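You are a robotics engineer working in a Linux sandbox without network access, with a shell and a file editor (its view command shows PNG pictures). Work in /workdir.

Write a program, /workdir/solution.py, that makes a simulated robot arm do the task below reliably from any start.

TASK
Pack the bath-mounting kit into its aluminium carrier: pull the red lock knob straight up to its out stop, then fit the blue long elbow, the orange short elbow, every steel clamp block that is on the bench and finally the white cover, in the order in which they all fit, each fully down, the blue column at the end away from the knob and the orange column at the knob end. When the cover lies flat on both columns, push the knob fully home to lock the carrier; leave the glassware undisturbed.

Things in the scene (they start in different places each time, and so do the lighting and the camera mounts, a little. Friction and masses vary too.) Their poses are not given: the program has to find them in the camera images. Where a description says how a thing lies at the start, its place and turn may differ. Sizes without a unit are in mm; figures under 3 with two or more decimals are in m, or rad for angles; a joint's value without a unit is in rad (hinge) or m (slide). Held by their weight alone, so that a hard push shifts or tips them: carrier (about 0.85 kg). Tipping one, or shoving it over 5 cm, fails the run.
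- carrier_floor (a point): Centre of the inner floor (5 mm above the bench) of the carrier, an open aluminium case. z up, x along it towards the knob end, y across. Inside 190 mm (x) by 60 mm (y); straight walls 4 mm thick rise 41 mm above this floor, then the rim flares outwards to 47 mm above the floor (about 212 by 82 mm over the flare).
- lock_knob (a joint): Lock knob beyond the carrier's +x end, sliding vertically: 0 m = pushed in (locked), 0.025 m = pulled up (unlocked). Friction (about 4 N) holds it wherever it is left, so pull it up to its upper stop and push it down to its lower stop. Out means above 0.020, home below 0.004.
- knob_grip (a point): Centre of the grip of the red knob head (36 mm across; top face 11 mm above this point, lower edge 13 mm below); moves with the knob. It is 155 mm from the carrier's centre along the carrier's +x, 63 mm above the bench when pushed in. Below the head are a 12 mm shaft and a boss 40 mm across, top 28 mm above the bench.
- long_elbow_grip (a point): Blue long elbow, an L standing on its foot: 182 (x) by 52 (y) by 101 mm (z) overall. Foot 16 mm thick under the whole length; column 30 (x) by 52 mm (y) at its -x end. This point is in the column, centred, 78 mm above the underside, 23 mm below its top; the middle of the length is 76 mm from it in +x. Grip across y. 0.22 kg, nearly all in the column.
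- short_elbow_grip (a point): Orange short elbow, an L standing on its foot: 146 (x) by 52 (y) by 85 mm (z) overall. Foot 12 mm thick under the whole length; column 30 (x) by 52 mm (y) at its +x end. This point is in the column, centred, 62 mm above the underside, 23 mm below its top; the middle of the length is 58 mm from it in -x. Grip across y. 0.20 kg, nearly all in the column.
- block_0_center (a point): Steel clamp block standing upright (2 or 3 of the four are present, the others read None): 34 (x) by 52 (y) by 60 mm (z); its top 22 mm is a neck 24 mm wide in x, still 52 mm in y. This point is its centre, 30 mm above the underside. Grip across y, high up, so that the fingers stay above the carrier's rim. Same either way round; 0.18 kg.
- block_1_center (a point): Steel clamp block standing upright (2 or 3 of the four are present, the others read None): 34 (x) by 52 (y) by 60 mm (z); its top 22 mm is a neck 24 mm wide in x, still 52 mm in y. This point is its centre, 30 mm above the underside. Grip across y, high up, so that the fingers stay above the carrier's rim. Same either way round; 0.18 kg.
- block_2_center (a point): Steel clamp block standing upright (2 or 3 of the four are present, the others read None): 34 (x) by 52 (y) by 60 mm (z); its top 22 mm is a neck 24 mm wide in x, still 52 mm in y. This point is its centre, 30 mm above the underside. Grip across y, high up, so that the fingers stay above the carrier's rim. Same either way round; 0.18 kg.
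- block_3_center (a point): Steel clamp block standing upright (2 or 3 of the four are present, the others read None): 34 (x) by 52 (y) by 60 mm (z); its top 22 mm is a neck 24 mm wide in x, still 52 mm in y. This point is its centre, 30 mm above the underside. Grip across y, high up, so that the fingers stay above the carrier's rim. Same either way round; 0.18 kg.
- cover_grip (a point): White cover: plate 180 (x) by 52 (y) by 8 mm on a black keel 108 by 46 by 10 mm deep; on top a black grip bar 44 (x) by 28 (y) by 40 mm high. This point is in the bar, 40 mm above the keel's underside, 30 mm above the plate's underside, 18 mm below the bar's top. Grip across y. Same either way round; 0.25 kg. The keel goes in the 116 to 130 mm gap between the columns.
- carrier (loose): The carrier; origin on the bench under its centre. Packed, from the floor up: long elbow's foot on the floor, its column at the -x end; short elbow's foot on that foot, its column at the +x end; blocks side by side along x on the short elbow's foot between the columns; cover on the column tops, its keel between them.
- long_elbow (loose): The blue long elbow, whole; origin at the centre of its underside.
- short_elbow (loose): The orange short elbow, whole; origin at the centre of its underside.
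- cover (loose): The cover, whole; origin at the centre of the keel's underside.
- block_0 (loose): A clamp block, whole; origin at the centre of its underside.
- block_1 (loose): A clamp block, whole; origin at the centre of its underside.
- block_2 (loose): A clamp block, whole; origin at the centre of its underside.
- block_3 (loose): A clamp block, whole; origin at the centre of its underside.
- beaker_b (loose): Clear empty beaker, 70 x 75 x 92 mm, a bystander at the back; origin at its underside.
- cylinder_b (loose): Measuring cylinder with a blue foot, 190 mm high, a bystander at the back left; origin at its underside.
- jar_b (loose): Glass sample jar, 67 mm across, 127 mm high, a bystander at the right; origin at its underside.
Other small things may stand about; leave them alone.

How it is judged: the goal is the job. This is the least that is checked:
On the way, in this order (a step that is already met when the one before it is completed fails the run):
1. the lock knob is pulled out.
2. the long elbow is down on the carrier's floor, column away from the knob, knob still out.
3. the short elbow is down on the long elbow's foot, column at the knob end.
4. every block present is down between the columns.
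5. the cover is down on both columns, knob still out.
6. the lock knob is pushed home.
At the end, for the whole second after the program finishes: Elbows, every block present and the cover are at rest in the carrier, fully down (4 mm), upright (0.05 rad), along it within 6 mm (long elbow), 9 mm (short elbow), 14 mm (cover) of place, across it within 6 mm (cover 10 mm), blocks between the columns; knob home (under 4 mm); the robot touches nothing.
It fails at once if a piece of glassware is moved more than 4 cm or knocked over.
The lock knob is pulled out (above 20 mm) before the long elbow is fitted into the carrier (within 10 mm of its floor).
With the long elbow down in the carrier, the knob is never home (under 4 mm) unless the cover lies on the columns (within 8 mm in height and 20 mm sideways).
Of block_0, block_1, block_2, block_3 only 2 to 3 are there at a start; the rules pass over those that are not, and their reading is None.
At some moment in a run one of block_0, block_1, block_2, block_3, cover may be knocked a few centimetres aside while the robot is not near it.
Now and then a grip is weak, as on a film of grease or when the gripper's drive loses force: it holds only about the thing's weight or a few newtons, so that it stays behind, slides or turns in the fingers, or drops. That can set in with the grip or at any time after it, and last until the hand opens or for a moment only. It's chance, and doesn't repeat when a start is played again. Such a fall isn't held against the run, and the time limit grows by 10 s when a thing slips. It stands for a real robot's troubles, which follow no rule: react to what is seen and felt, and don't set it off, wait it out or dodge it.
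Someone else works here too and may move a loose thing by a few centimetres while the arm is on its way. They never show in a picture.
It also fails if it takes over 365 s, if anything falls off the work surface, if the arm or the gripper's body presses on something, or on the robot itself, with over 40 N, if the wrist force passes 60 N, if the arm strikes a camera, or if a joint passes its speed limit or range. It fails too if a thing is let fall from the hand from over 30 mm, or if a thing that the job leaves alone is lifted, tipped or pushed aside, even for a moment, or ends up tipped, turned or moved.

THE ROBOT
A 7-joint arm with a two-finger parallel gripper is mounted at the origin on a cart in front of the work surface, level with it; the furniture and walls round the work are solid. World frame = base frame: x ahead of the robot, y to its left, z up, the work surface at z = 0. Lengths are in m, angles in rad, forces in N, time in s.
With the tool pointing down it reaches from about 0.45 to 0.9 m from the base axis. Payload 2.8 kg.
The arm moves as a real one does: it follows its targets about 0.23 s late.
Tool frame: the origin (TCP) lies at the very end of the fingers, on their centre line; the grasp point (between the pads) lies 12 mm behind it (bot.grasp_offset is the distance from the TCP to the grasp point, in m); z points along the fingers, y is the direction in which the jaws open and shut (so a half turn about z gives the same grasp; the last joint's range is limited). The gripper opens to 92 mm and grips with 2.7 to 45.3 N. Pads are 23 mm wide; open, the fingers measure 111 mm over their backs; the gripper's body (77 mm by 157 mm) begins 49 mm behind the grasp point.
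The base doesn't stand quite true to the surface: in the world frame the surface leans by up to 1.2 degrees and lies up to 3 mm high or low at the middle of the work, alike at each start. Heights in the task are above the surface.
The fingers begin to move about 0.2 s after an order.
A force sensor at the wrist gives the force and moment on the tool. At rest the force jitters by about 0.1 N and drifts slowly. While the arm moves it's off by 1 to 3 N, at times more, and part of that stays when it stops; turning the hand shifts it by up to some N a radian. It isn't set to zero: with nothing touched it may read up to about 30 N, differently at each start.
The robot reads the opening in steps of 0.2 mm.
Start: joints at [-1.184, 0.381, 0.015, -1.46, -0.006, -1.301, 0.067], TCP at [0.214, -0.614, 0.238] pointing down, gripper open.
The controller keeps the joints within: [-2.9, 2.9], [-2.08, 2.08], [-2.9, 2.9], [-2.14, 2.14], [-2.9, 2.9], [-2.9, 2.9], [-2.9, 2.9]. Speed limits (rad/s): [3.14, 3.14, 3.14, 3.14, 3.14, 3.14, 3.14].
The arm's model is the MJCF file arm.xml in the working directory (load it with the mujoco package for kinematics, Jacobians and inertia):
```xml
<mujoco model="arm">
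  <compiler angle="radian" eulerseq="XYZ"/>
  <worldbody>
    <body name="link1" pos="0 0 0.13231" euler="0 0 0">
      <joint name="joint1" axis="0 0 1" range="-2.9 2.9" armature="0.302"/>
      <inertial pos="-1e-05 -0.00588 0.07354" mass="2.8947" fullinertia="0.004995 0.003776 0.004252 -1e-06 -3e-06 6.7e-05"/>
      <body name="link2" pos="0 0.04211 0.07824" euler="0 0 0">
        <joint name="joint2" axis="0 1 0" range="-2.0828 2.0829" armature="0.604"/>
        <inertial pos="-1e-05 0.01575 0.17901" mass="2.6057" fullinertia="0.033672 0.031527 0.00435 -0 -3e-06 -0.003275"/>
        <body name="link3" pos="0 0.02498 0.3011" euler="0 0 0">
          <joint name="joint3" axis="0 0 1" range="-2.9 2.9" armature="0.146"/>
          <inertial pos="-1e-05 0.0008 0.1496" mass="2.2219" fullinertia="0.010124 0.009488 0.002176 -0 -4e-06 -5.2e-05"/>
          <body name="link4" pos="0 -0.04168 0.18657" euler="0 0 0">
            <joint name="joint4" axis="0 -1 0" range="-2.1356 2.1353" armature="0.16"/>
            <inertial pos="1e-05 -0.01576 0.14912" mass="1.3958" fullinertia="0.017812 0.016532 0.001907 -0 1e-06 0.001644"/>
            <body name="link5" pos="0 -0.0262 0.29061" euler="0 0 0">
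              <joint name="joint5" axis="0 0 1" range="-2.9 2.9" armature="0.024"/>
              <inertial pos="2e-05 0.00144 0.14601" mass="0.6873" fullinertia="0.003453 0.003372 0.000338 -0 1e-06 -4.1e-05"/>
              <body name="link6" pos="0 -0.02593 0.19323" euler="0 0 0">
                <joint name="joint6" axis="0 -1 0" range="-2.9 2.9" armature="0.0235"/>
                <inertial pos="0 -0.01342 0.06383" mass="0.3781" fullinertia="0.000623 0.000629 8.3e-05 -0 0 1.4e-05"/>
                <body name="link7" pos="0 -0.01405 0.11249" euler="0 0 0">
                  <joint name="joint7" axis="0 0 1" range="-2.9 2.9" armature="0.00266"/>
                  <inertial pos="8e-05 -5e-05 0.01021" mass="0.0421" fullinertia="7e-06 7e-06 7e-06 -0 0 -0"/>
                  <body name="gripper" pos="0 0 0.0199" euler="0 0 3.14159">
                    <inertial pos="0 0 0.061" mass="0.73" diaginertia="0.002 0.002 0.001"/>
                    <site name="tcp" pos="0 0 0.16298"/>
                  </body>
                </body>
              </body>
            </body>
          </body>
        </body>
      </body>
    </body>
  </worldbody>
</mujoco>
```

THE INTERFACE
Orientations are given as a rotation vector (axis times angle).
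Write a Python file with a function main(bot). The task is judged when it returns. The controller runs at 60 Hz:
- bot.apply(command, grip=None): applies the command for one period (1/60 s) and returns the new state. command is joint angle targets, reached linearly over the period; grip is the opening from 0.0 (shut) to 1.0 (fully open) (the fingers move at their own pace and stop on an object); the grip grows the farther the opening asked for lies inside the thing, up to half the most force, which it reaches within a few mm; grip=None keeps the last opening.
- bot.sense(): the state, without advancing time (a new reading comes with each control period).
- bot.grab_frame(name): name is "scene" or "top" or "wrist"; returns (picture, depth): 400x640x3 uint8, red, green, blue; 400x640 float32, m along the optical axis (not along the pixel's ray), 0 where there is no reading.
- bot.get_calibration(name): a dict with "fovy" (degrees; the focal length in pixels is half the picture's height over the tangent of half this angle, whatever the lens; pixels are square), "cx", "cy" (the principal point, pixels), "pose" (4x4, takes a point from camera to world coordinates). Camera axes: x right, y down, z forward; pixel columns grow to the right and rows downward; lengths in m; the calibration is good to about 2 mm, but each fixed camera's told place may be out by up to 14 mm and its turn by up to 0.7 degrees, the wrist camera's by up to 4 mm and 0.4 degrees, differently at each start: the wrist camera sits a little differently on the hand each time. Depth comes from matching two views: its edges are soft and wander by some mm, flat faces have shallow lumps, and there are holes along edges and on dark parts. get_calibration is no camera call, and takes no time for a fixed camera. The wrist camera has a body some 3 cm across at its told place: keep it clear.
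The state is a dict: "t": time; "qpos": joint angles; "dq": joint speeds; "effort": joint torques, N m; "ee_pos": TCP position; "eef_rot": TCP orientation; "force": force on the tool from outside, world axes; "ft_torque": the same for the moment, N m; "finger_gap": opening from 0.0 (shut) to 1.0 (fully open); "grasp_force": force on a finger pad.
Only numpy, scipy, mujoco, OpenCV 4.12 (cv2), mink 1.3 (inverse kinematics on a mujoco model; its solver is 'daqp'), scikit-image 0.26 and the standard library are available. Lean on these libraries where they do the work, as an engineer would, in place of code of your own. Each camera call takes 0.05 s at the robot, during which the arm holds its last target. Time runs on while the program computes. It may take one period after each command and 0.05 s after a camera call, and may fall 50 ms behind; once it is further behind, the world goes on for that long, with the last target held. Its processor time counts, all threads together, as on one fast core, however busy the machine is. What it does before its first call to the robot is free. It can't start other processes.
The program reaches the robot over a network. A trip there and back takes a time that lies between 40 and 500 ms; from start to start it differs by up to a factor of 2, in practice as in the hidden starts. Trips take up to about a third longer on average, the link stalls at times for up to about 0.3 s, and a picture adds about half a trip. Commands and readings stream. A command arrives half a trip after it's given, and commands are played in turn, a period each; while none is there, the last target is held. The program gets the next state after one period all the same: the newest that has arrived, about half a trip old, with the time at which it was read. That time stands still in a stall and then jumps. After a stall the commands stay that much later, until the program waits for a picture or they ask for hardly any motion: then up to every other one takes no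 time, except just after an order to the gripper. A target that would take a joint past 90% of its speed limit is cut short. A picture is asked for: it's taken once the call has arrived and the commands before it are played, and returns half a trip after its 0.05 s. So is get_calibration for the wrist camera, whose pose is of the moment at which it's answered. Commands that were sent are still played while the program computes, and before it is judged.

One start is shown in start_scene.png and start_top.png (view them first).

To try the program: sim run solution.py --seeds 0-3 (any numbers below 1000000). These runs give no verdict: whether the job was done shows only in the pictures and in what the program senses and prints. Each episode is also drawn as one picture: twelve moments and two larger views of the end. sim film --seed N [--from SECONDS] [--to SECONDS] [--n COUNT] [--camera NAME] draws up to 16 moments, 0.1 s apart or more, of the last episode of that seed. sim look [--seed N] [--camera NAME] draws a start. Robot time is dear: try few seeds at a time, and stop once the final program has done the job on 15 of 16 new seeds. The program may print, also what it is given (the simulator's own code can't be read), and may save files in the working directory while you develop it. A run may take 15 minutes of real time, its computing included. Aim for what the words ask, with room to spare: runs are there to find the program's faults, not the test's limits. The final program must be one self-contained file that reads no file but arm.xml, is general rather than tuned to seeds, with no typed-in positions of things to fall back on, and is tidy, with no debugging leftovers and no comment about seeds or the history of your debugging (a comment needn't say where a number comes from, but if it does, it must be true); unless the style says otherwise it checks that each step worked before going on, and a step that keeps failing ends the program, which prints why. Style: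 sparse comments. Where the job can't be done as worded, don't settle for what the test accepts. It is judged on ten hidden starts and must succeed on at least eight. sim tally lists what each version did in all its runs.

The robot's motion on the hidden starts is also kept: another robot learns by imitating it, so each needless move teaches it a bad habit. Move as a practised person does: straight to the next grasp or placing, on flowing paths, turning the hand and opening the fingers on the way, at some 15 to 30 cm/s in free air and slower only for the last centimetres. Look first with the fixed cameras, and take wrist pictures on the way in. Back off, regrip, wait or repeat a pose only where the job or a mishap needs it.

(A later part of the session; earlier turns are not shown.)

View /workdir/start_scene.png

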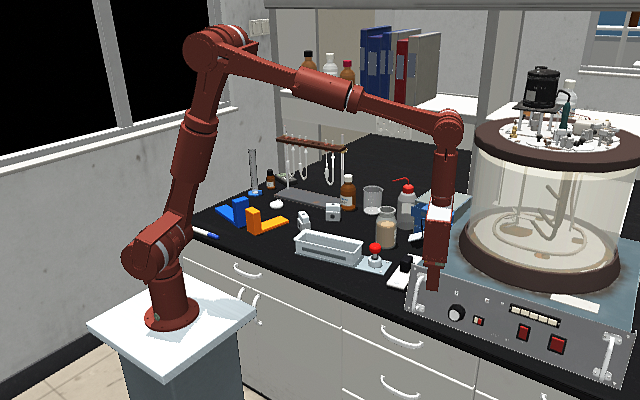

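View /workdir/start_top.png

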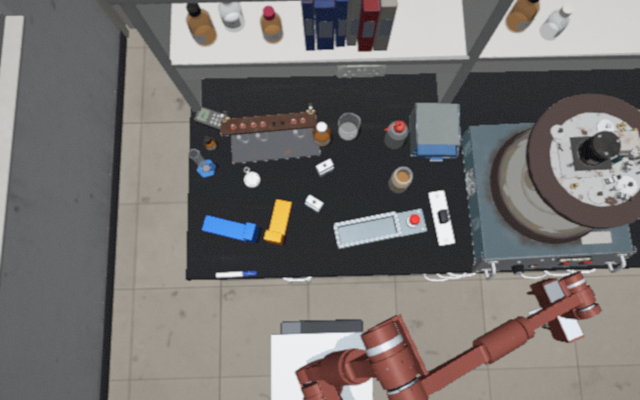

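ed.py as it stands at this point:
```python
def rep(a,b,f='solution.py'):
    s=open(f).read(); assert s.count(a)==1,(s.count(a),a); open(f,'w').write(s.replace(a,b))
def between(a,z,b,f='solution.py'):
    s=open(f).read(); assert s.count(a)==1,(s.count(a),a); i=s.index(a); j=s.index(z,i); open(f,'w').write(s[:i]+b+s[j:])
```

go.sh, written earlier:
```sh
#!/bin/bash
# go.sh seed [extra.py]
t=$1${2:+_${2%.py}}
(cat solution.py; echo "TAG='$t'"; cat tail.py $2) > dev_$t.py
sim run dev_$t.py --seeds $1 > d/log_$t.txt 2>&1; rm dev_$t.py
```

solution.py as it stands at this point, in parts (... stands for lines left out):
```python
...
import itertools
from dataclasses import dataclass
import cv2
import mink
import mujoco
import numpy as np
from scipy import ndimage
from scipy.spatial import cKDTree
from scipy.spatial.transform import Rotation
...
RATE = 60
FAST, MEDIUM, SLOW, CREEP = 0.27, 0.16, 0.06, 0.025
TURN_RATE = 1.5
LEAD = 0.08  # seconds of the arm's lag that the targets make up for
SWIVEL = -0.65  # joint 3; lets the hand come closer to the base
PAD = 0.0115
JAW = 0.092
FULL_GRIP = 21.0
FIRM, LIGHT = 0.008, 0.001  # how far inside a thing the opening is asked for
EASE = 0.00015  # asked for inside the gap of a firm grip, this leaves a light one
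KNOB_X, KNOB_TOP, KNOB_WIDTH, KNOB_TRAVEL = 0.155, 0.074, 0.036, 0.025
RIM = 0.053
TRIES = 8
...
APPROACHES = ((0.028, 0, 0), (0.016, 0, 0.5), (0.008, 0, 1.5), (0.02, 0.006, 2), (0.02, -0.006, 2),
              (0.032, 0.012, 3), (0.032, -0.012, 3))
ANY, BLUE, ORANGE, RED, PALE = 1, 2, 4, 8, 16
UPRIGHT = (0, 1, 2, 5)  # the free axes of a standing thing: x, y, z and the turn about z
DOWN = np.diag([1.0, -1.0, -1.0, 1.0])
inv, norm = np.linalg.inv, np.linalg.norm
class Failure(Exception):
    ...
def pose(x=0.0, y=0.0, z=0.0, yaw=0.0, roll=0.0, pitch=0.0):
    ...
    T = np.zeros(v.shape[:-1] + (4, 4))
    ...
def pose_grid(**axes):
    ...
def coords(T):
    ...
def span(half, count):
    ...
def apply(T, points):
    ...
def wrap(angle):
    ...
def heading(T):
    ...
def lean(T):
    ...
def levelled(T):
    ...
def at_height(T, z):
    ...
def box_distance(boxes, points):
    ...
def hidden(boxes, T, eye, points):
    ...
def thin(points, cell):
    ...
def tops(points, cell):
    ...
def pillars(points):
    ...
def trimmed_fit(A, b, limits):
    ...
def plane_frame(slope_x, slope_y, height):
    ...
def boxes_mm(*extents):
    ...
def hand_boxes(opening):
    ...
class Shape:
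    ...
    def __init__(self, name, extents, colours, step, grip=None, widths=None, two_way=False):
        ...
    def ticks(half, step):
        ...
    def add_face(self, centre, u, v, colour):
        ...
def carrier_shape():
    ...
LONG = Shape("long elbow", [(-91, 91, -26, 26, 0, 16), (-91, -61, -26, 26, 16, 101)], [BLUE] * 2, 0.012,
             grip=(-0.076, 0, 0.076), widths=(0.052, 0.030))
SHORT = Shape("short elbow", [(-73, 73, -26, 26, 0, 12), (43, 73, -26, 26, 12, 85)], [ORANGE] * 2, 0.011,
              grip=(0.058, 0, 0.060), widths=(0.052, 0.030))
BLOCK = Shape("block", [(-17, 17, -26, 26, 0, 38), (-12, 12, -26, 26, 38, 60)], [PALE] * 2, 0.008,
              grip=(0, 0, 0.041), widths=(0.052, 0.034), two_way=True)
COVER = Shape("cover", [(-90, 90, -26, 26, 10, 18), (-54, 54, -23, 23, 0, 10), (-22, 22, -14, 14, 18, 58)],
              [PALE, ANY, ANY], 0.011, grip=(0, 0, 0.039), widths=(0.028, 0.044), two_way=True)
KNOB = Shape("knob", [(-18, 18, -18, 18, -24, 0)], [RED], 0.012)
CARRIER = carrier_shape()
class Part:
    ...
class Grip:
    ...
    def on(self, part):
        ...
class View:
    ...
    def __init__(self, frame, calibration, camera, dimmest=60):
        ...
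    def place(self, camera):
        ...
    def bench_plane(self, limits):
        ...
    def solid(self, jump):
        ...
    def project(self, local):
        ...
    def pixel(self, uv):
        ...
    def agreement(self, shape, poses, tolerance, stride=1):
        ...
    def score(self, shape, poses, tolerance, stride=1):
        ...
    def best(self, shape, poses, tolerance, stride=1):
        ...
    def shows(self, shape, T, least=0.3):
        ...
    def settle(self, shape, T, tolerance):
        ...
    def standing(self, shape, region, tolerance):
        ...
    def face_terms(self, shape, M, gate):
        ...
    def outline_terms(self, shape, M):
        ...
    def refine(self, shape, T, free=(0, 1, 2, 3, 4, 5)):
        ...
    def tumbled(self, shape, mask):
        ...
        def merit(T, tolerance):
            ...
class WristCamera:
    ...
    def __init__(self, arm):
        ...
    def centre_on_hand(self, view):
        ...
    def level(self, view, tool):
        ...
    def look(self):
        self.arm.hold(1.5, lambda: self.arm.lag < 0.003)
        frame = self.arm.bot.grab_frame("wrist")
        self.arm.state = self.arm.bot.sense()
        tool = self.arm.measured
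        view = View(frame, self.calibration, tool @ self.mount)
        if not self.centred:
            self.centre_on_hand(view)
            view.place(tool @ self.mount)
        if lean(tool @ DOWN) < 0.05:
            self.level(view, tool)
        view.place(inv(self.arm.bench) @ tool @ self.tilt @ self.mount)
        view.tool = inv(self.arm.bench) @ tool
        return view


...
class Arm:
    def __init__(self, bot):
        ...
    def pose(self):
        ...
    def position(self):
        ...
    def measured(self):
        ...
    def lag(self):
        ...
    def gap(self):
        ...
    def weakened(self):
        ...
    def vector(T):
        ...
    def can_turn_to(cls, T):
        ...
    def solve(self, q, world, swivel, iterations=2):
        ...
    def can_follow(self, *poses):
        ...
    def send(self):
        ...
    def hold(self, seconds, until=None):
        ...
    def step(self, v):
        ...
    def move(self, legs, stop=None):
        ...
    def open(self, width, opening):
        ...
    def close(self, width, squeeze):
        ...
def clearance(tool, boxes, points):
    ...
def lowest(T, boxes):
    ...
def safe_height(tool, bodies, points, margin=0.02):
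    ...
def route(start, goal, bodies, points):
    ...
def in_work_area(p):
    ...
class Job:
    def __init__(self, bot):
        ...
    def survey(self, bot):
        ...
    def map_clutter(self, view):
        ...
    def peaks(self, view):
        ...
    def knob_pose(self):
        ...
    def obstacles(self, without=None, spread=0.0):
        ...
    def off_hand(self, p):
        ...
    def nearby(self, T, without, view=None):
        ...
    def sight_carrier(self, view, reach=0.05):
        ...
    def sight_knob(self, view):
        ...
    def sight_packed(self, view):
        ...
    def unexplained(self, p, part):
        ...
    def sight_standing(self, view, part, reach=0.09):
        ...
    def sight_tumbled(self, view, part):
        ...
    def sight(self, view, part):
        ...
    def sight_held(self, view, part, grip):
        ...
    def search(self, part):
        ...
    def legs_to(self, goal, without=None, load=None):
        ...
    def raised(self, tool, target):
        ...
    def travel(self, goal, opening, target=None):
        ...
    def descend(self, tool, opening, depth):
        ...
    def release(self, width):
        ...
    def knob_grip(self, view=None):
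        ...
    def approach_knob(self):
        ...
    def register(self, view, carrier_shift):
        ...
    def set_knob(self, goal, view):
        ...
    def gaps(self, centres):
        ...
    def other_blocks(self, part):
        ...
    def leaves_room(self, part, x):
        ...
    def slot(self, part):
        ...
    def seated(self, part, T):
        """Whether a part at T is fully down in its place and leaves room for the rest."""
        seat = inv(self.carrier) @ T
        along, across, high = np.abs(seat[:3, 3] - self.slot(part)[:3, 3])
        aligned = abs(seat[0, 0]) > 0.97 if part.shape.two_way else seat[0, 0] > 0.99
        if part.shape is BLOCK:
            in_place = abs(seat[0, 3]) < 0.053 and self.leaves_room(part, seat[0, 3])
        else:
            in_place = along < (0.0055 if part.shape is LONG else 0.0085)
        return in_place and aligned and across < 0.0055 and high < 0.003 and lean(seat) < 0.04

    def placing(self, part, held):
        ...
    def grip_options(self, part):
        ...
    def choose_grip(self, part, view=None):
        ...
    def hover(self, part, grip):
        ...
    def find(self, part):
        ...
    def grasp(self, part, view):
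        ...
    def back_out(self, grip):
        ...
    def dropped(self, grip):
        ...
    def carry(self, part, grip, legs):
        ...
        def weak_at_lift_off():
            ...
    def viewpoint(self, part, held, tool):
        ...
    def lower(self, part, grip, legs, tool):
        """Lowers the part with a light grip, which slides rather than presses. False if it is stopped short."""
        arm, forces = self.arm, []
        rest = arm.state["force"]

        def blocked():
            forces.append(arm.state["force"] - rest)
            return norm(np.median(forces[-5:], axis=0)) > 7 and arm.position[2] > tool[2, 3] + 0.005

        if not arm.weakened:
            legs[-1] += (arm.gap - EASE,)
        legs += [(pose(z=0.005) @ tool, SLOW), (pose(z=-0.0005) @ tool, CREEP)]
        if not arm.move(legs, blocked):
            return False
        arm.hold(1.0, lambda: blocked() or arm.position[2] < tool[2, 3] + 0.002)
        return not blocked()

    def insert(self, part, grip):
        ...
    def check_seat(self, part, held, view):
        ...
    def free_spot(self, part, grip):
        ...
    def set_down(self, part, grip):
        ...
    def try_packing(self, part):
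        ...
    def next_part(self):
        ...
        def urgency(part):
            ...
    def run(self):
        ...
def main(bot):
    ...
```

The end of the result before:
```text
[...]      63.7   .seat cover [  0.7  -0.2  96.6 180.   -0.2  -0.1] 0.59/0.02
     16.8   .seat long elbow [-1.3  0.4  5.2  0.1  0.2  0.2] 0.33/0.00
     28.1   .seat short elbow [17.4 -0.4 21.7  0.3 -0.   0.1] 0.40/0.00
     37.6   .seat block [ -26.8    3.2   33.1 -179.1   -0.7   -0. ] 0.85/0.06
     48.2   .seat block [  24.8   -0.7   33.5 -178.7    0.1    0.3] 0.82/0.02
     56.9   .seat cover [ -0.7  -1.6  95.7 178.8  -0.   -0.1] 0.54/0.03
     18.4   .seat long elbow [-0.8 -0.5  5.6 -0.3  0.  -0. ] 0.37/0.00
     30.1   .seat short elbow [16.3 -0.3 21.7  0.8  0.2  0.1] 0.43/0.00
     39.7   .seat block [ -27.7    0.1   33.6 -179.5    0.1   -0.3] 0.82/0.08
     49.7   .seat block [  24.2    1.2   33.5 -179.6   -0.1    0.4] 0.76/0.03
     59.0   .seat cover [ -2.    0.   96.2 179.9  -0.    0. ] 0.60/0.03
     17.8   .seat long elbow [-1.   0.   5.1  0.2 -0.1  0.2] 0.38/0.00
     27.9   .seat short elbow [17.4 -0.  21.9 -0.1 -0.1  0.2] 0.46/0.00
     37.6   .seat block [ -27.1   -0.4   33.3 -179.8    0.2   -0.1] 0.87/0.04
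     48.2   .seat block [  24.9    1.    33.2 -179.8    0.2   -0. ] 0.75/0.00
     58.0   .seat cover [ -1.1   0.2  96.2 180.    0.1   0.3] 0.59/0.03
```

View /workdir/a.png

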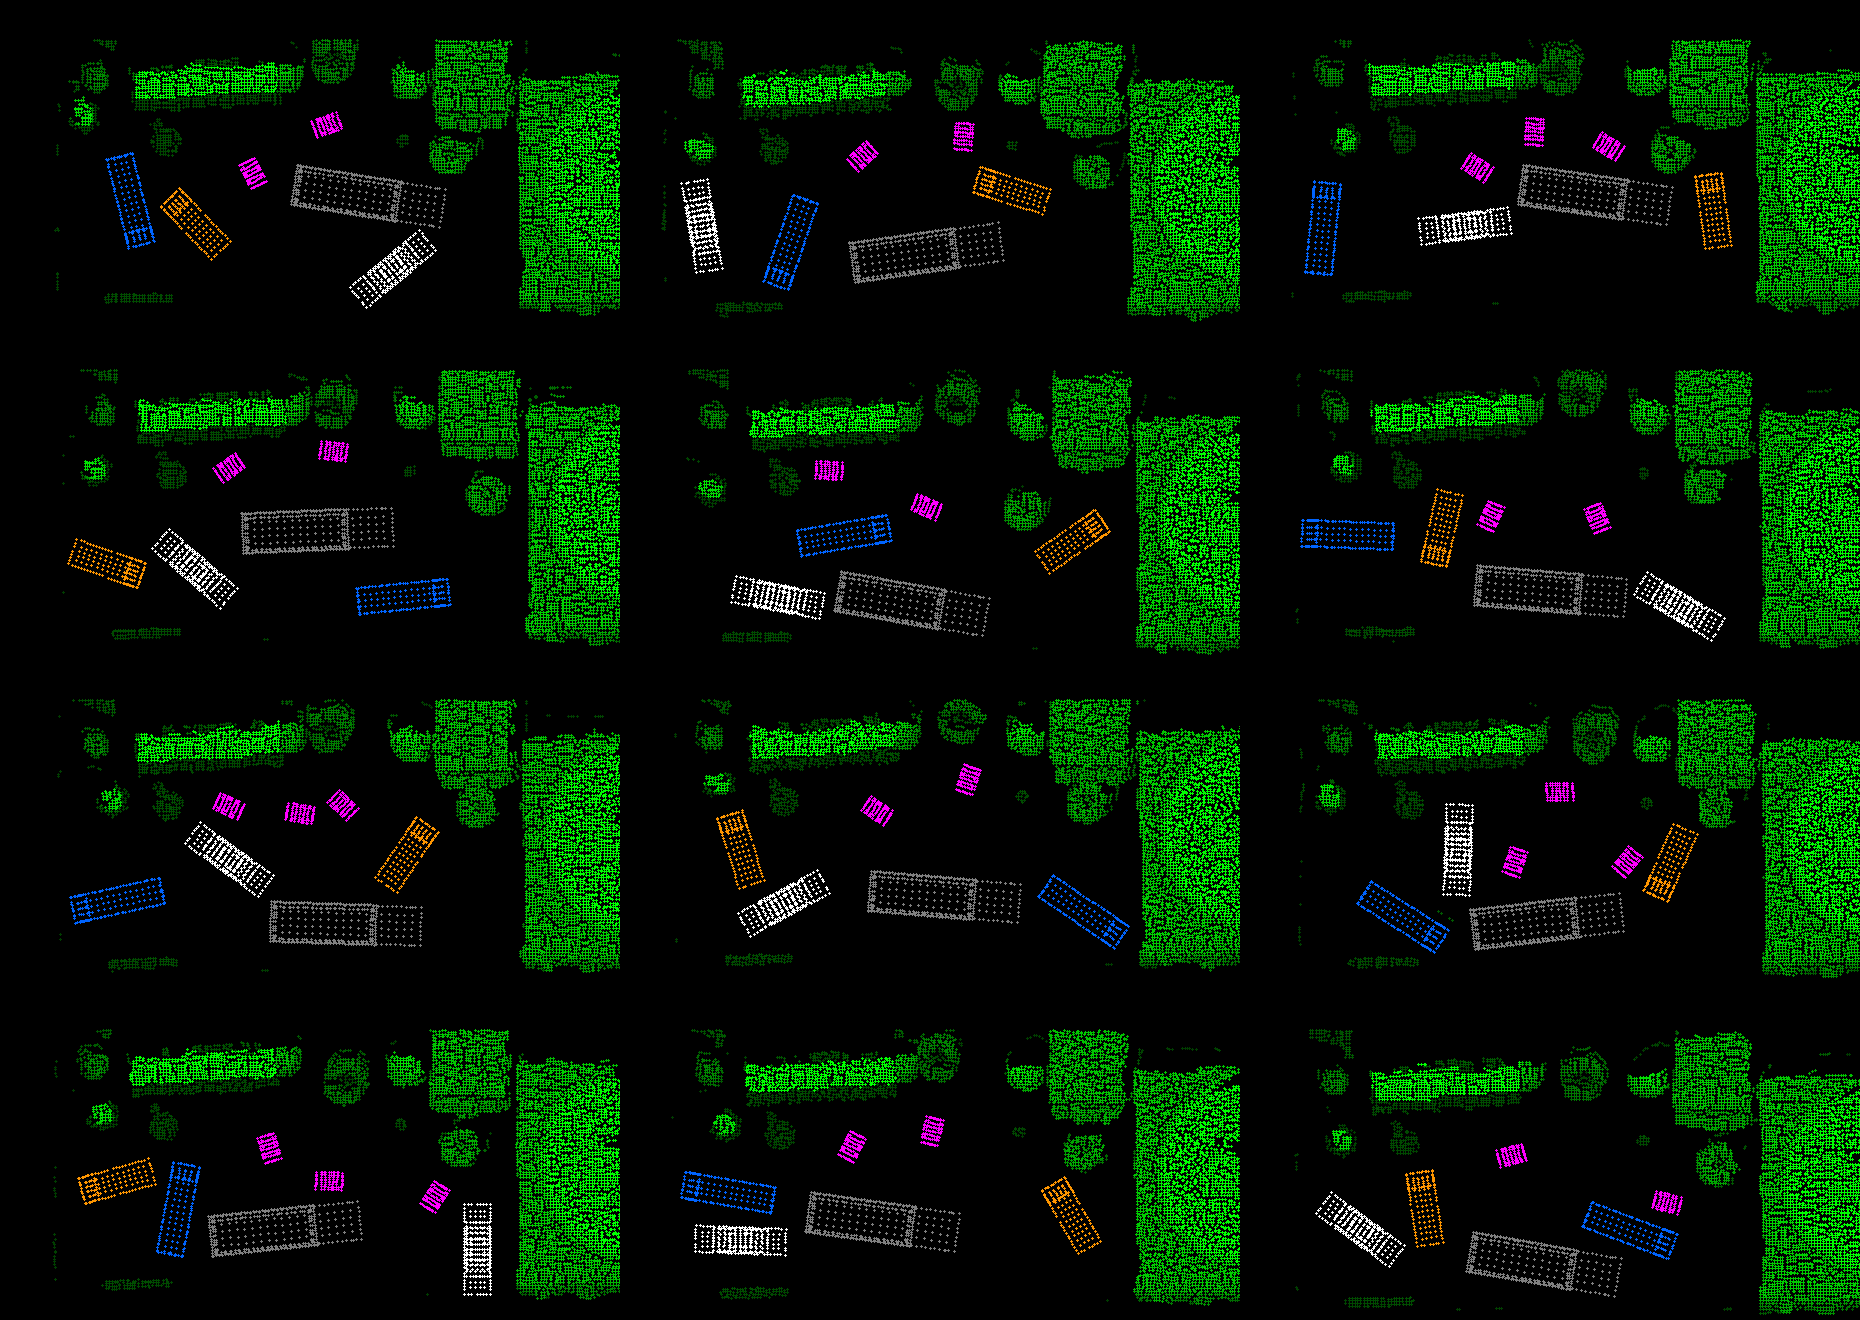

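```bash
cd /workdir; python - <<'E'
from ed import *
rep("self.arm.lag < 0.003","self.arm.lag < 0.002")
rep("(pose(z=-0.0005) @ tool, CREEP)","(pose(z=-0.001) @ tool, CREEP)")
rep("in_place = along < (0.0055 if part.shape is LONG else 0.0085)","in_place = along < 0.008")
rep("across < 0.0055","across < 0.007")
E
cat > drop.py <<'E'
import random as _rn
_done=set();_oc=Job.carry;_oa=_Rec.apply;_st={'n':None}
def _carry(j,p,g,legs):
    if id(p) not in _done:
        _done.add(id(p));d=norm(legs[-1][0][:3,3]-j.arm.pose[:3,3]);_st['n']=int(_rn.uniform(40,45+d/.27*60));print('INJECT',p.shape.name)
    return _oc(j,p,g,legs)
def _ap(s,q,g=None):
    if _st['n'] is not None:
        _st['n']-=1
        if -22<_st['n']<0: g=min(1,g+.0088/.092)
    return _oa(s,q,g)
Job.carry=_carry;_Rec.apply=_ap
E
for s in 5 8; do ./go.sh $s drop.py & done; wait; cat d/log_{5,8}_drop.txt | grep -v '\.packed\|\.knob'
```

```text
seed 5: ran (56.16 s, 1.07 s of it while the program computed)
  peaks (forces smoothed over 0.04 s; joint_speed as a share of its limit): {'wrist_N': 14.3, 'joint_speed': 0.58}
  printed:
      3.1   .carrier True [431.4 -25.1  -0.  -94.4] 0.27/0.01
      6.7 knob out
     10.1   .sight long elbow True [537.  332.8  -0.  -93.8   0.    0. ] 0.98/0.01
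     12.1   .grip long elbow [-76.    0.   64.5  -0.    0.    0. ] 0.08 0 True
     12.1 INJECT long elbow
     14.8   .carrier True [426.3 -23.7  -0.3 -92.6] 0.62/0.00
     14.8   .held None
     14.8 the long elbow slipped out of the hand
     15.6   .carrier True [426.6 -23.5   0.  -92.5] 0.62/0.00
     15.6   .sight long elbow True [520.4 -15.6  14.4 -96.1  34.1   0.1] 0.92/0.07
     19.8 GRIP long elbow [-76.   -3.   64.9  90.    0.   15. ] 0.058 0 False
     22.8   .held [-0.3  0.3  0.  -0.2  0.3 -0. ] 0.87/0.04
     27.6   .sight long elbow True [606.4 -29.2   0.1   0.    0.    0. ] 0.99/0.01
     29.7   .grip long elbow [-76.    0.   64.5  -0.    0.    0. ] 0.08 0 True
     32.2   .carrier True [426.8 -22.7  -0.2 -92.6] 0.71/0.01
     32.2   .held [ 0.1 -0.2  0.5 -0.3  0.1 -0.1] 0.83/0.01
     35.4   .seat long elbow [-0.9  0.6  5.6  0.1  0.2  0.1] 0.84/0.01
     35.4 long elbow packed
     37.5   .sight short elbow True [548.6 150.2  -0.2 171.1   0.    0. ] 0.99/0.01
     39.6   .grip short elbow [ 58.    0.   48.5 180.    0.    0. ] 0.08 0 True
     39.6 INJECT short elbow
     39.9 the grip on the short elbow feels weak; gripping it again
     43.8   .carrier True [425.8 -24.    1.1 -92.7] 0.23/0.00
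     43.8   .held [ 1.  -0.5  0.4  0.2 -0.1 -0.1] 0.99/0.00
     47.3   .seat short elbow [16.7 -0.2 20.5 -0.1 -0.2 -0.1] 0.99/0.01
     47.3 short elbow packed
     49.2   .sight block True [ 573.9 -166.5    0.2   95.7    0.     0. ] 0.84/0.05
     51.2   .grip block [ 0.   0.  29.5 -0.   0.   0. ] 0.08 0 True
     51.2 INJECT block
     53.1   .carrier True [426.5 -23.5   0.  -92.6] 0.36/0.01
     53.1   .held None
     53.1 the block slipped out of the hand
     53.9   .carrier True [426.7 -23.3   0.2 -92.4] 0.37/0.01
     53.9   .sight block True [449.   18.   66.4  39.8  59.1 -98.8] 0.83/0.16
     53.9 stopped: the hand can't get at the block
seed 5 drawn, picture: /workdir/pics/film_29_5.png
1 run
seed 8: ran (93.03 s, 2.19 s of it while the program computed)
  peaks (forces smoothed over 0.04 s; joint_speed as a share of its limit): {'wrist_N': 18.18, 'joint_speed': 0.52}; upsets: ['long_elbow was moved 16 mm at 8.6 s', 'cover knocked at 18.7 s']
  printed:
      3.2   .carrier True [422.8 -16.3  -0.1 -83.7] 0.31/0.00
      6.7 knob out
      9.0   .sight long elbow True [446.7 241.2  -0.9  61.8   0.    0. ] 0.75/0.01
     11.2   .grip long elbow [-76.    0.   64.5 180.    0.    0. ] 0.08 0 True
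     11.2 INJECT long elbow
     13.4 the long elbow slipped out of the hand
     14.2   .sight long elbow True [388.4 181.9  10.3 132.6   0.   -6.8] 0.84/0.06
     17.6   .grip long elbow [-76.    0.   64.5 180.    0.    0. ] 0.08 0 True
     20.5   .carrier True [421.6 -12.5  -0.3 -84.2] 0.46/0.01
     20.5   .held None
     20.5 setting the long elbow down for a fresh grip
     23.0   .held [-0.7 -1.1  0.1 -0.3 -0.3 -0. ] 0.41/0.04
     26.6   .sight long elbow True [513.4 287.2  11.3 -59.3  -0.2  -7.2] 0.75/0.01
     28.8   .grip long elbow [-76.    0.   64.5 180.    0.    0. ] 0.08 0 True
     29.1 the grip on the long elbow feels weak; gripping it again
     33.0   .carrier True [421.7 -13.1  -0.1 -84.2] 0.43/0.01
     33.0   .held None
     33.0 setting the long elbow down for a fresh grip
     35.2   .held [-2.2  0.8 -0.6  0.6  0.2  0. ] 0.42/0.02
     38.8   .sight long elbow True [512.  285.8  11.7 -60.3  -0.1  -7.3] 0.74/0.03
     41.0   .grip long elbow [-76.    0.   64.5 180.    0.    0. ] 0.08 0 True
     43.2   .carrier True [421.5 -12.2  -0.3 -84.1] 0.44/0.00
     43.2   .held None
     43.2 setting the long elbow down for a fresh grip
     45.4   .held [-0.4 -0.3 -0.4 -0.1  0.2 -0.1] 0.42/0.02
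     49.1   .sight long elbow True [512.5 286.9  11.4 -59.6  -0.2  -7.2] 0.76/0.01
     51.3   .grip long elbow [-76.    0.   64.5 180.    0.    0. ] 0.08 0 True
     53.6   .carrier True [421.5 -12.9  -0.1 -84.4] 0.43/0.00
     53.6   .held None
     53.6 setting the long elbow down for a fresh grip
     55.8   .held [-1.1 -0.2 -0.4 -0.   0.2 -0.1] 0.43/0.02
     59.5   .sight long elbow True [512.1 287.1  11.4 -59.6  -0.2  -7.2] 0.72/0.04
     61.6   .grip long elbow [-76.    0.   64.5 180.    0.    0. ] 0.08 0 True
     62.0 the grip on the long elbow feels weak; gripping it again
     65.8   .carrier True [421.5 -12.8  -0.1 -84.1] 0.44/0.00
     65.8   .held None
     65.8 setting the long elbow down for a fresh grip
     68.1   .held [-1.3  0.3 -0.4  0.2  0.3 -0.1] 0.41/0.03
     71.6   .sight long elbow True [512.7 285.8  11.5 -59.9  -0.2  -7.3] 0.74/0.01
     73.7   .grip long elbow [-76.    0.   64.5 180.    0.    0. ] 0.08 0 True
     76.0   .carrier True [421.5 -12.3  -0.1 -84.3] 0.43/0.00
     76.0   .held None
     76.0 setting the long elbow down for a fresh grip
     78.2   .held [-0.7 -0.3 -0.3 -0.2  0.2 -0. ] 0.42/0.02
     81.8   .sight long elbow True [512.4 286.9  11.4 -59.6  -0.1  -7.2] 0.73/0.02
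     84.0   .grip long elbow [-76.    0.   64.5 180.    0.    0. ] 0.08 0 True
     86.3   .carrier True [421.5 -12.5   0.  -84.2] 0.43/0.00
     86.3   .held None
     86.3 setting the long elbow down for a fresh grip
     88.5   .held [-0.9 -0.2 -0.5 -0.1  0.3 -0.1] 0.43/0.02
     91.4 stopped: the long elbow isn't packed after 8 tries
seed 8 drawn, picture: /workdir/pics/film_28_8.png
1 run
```

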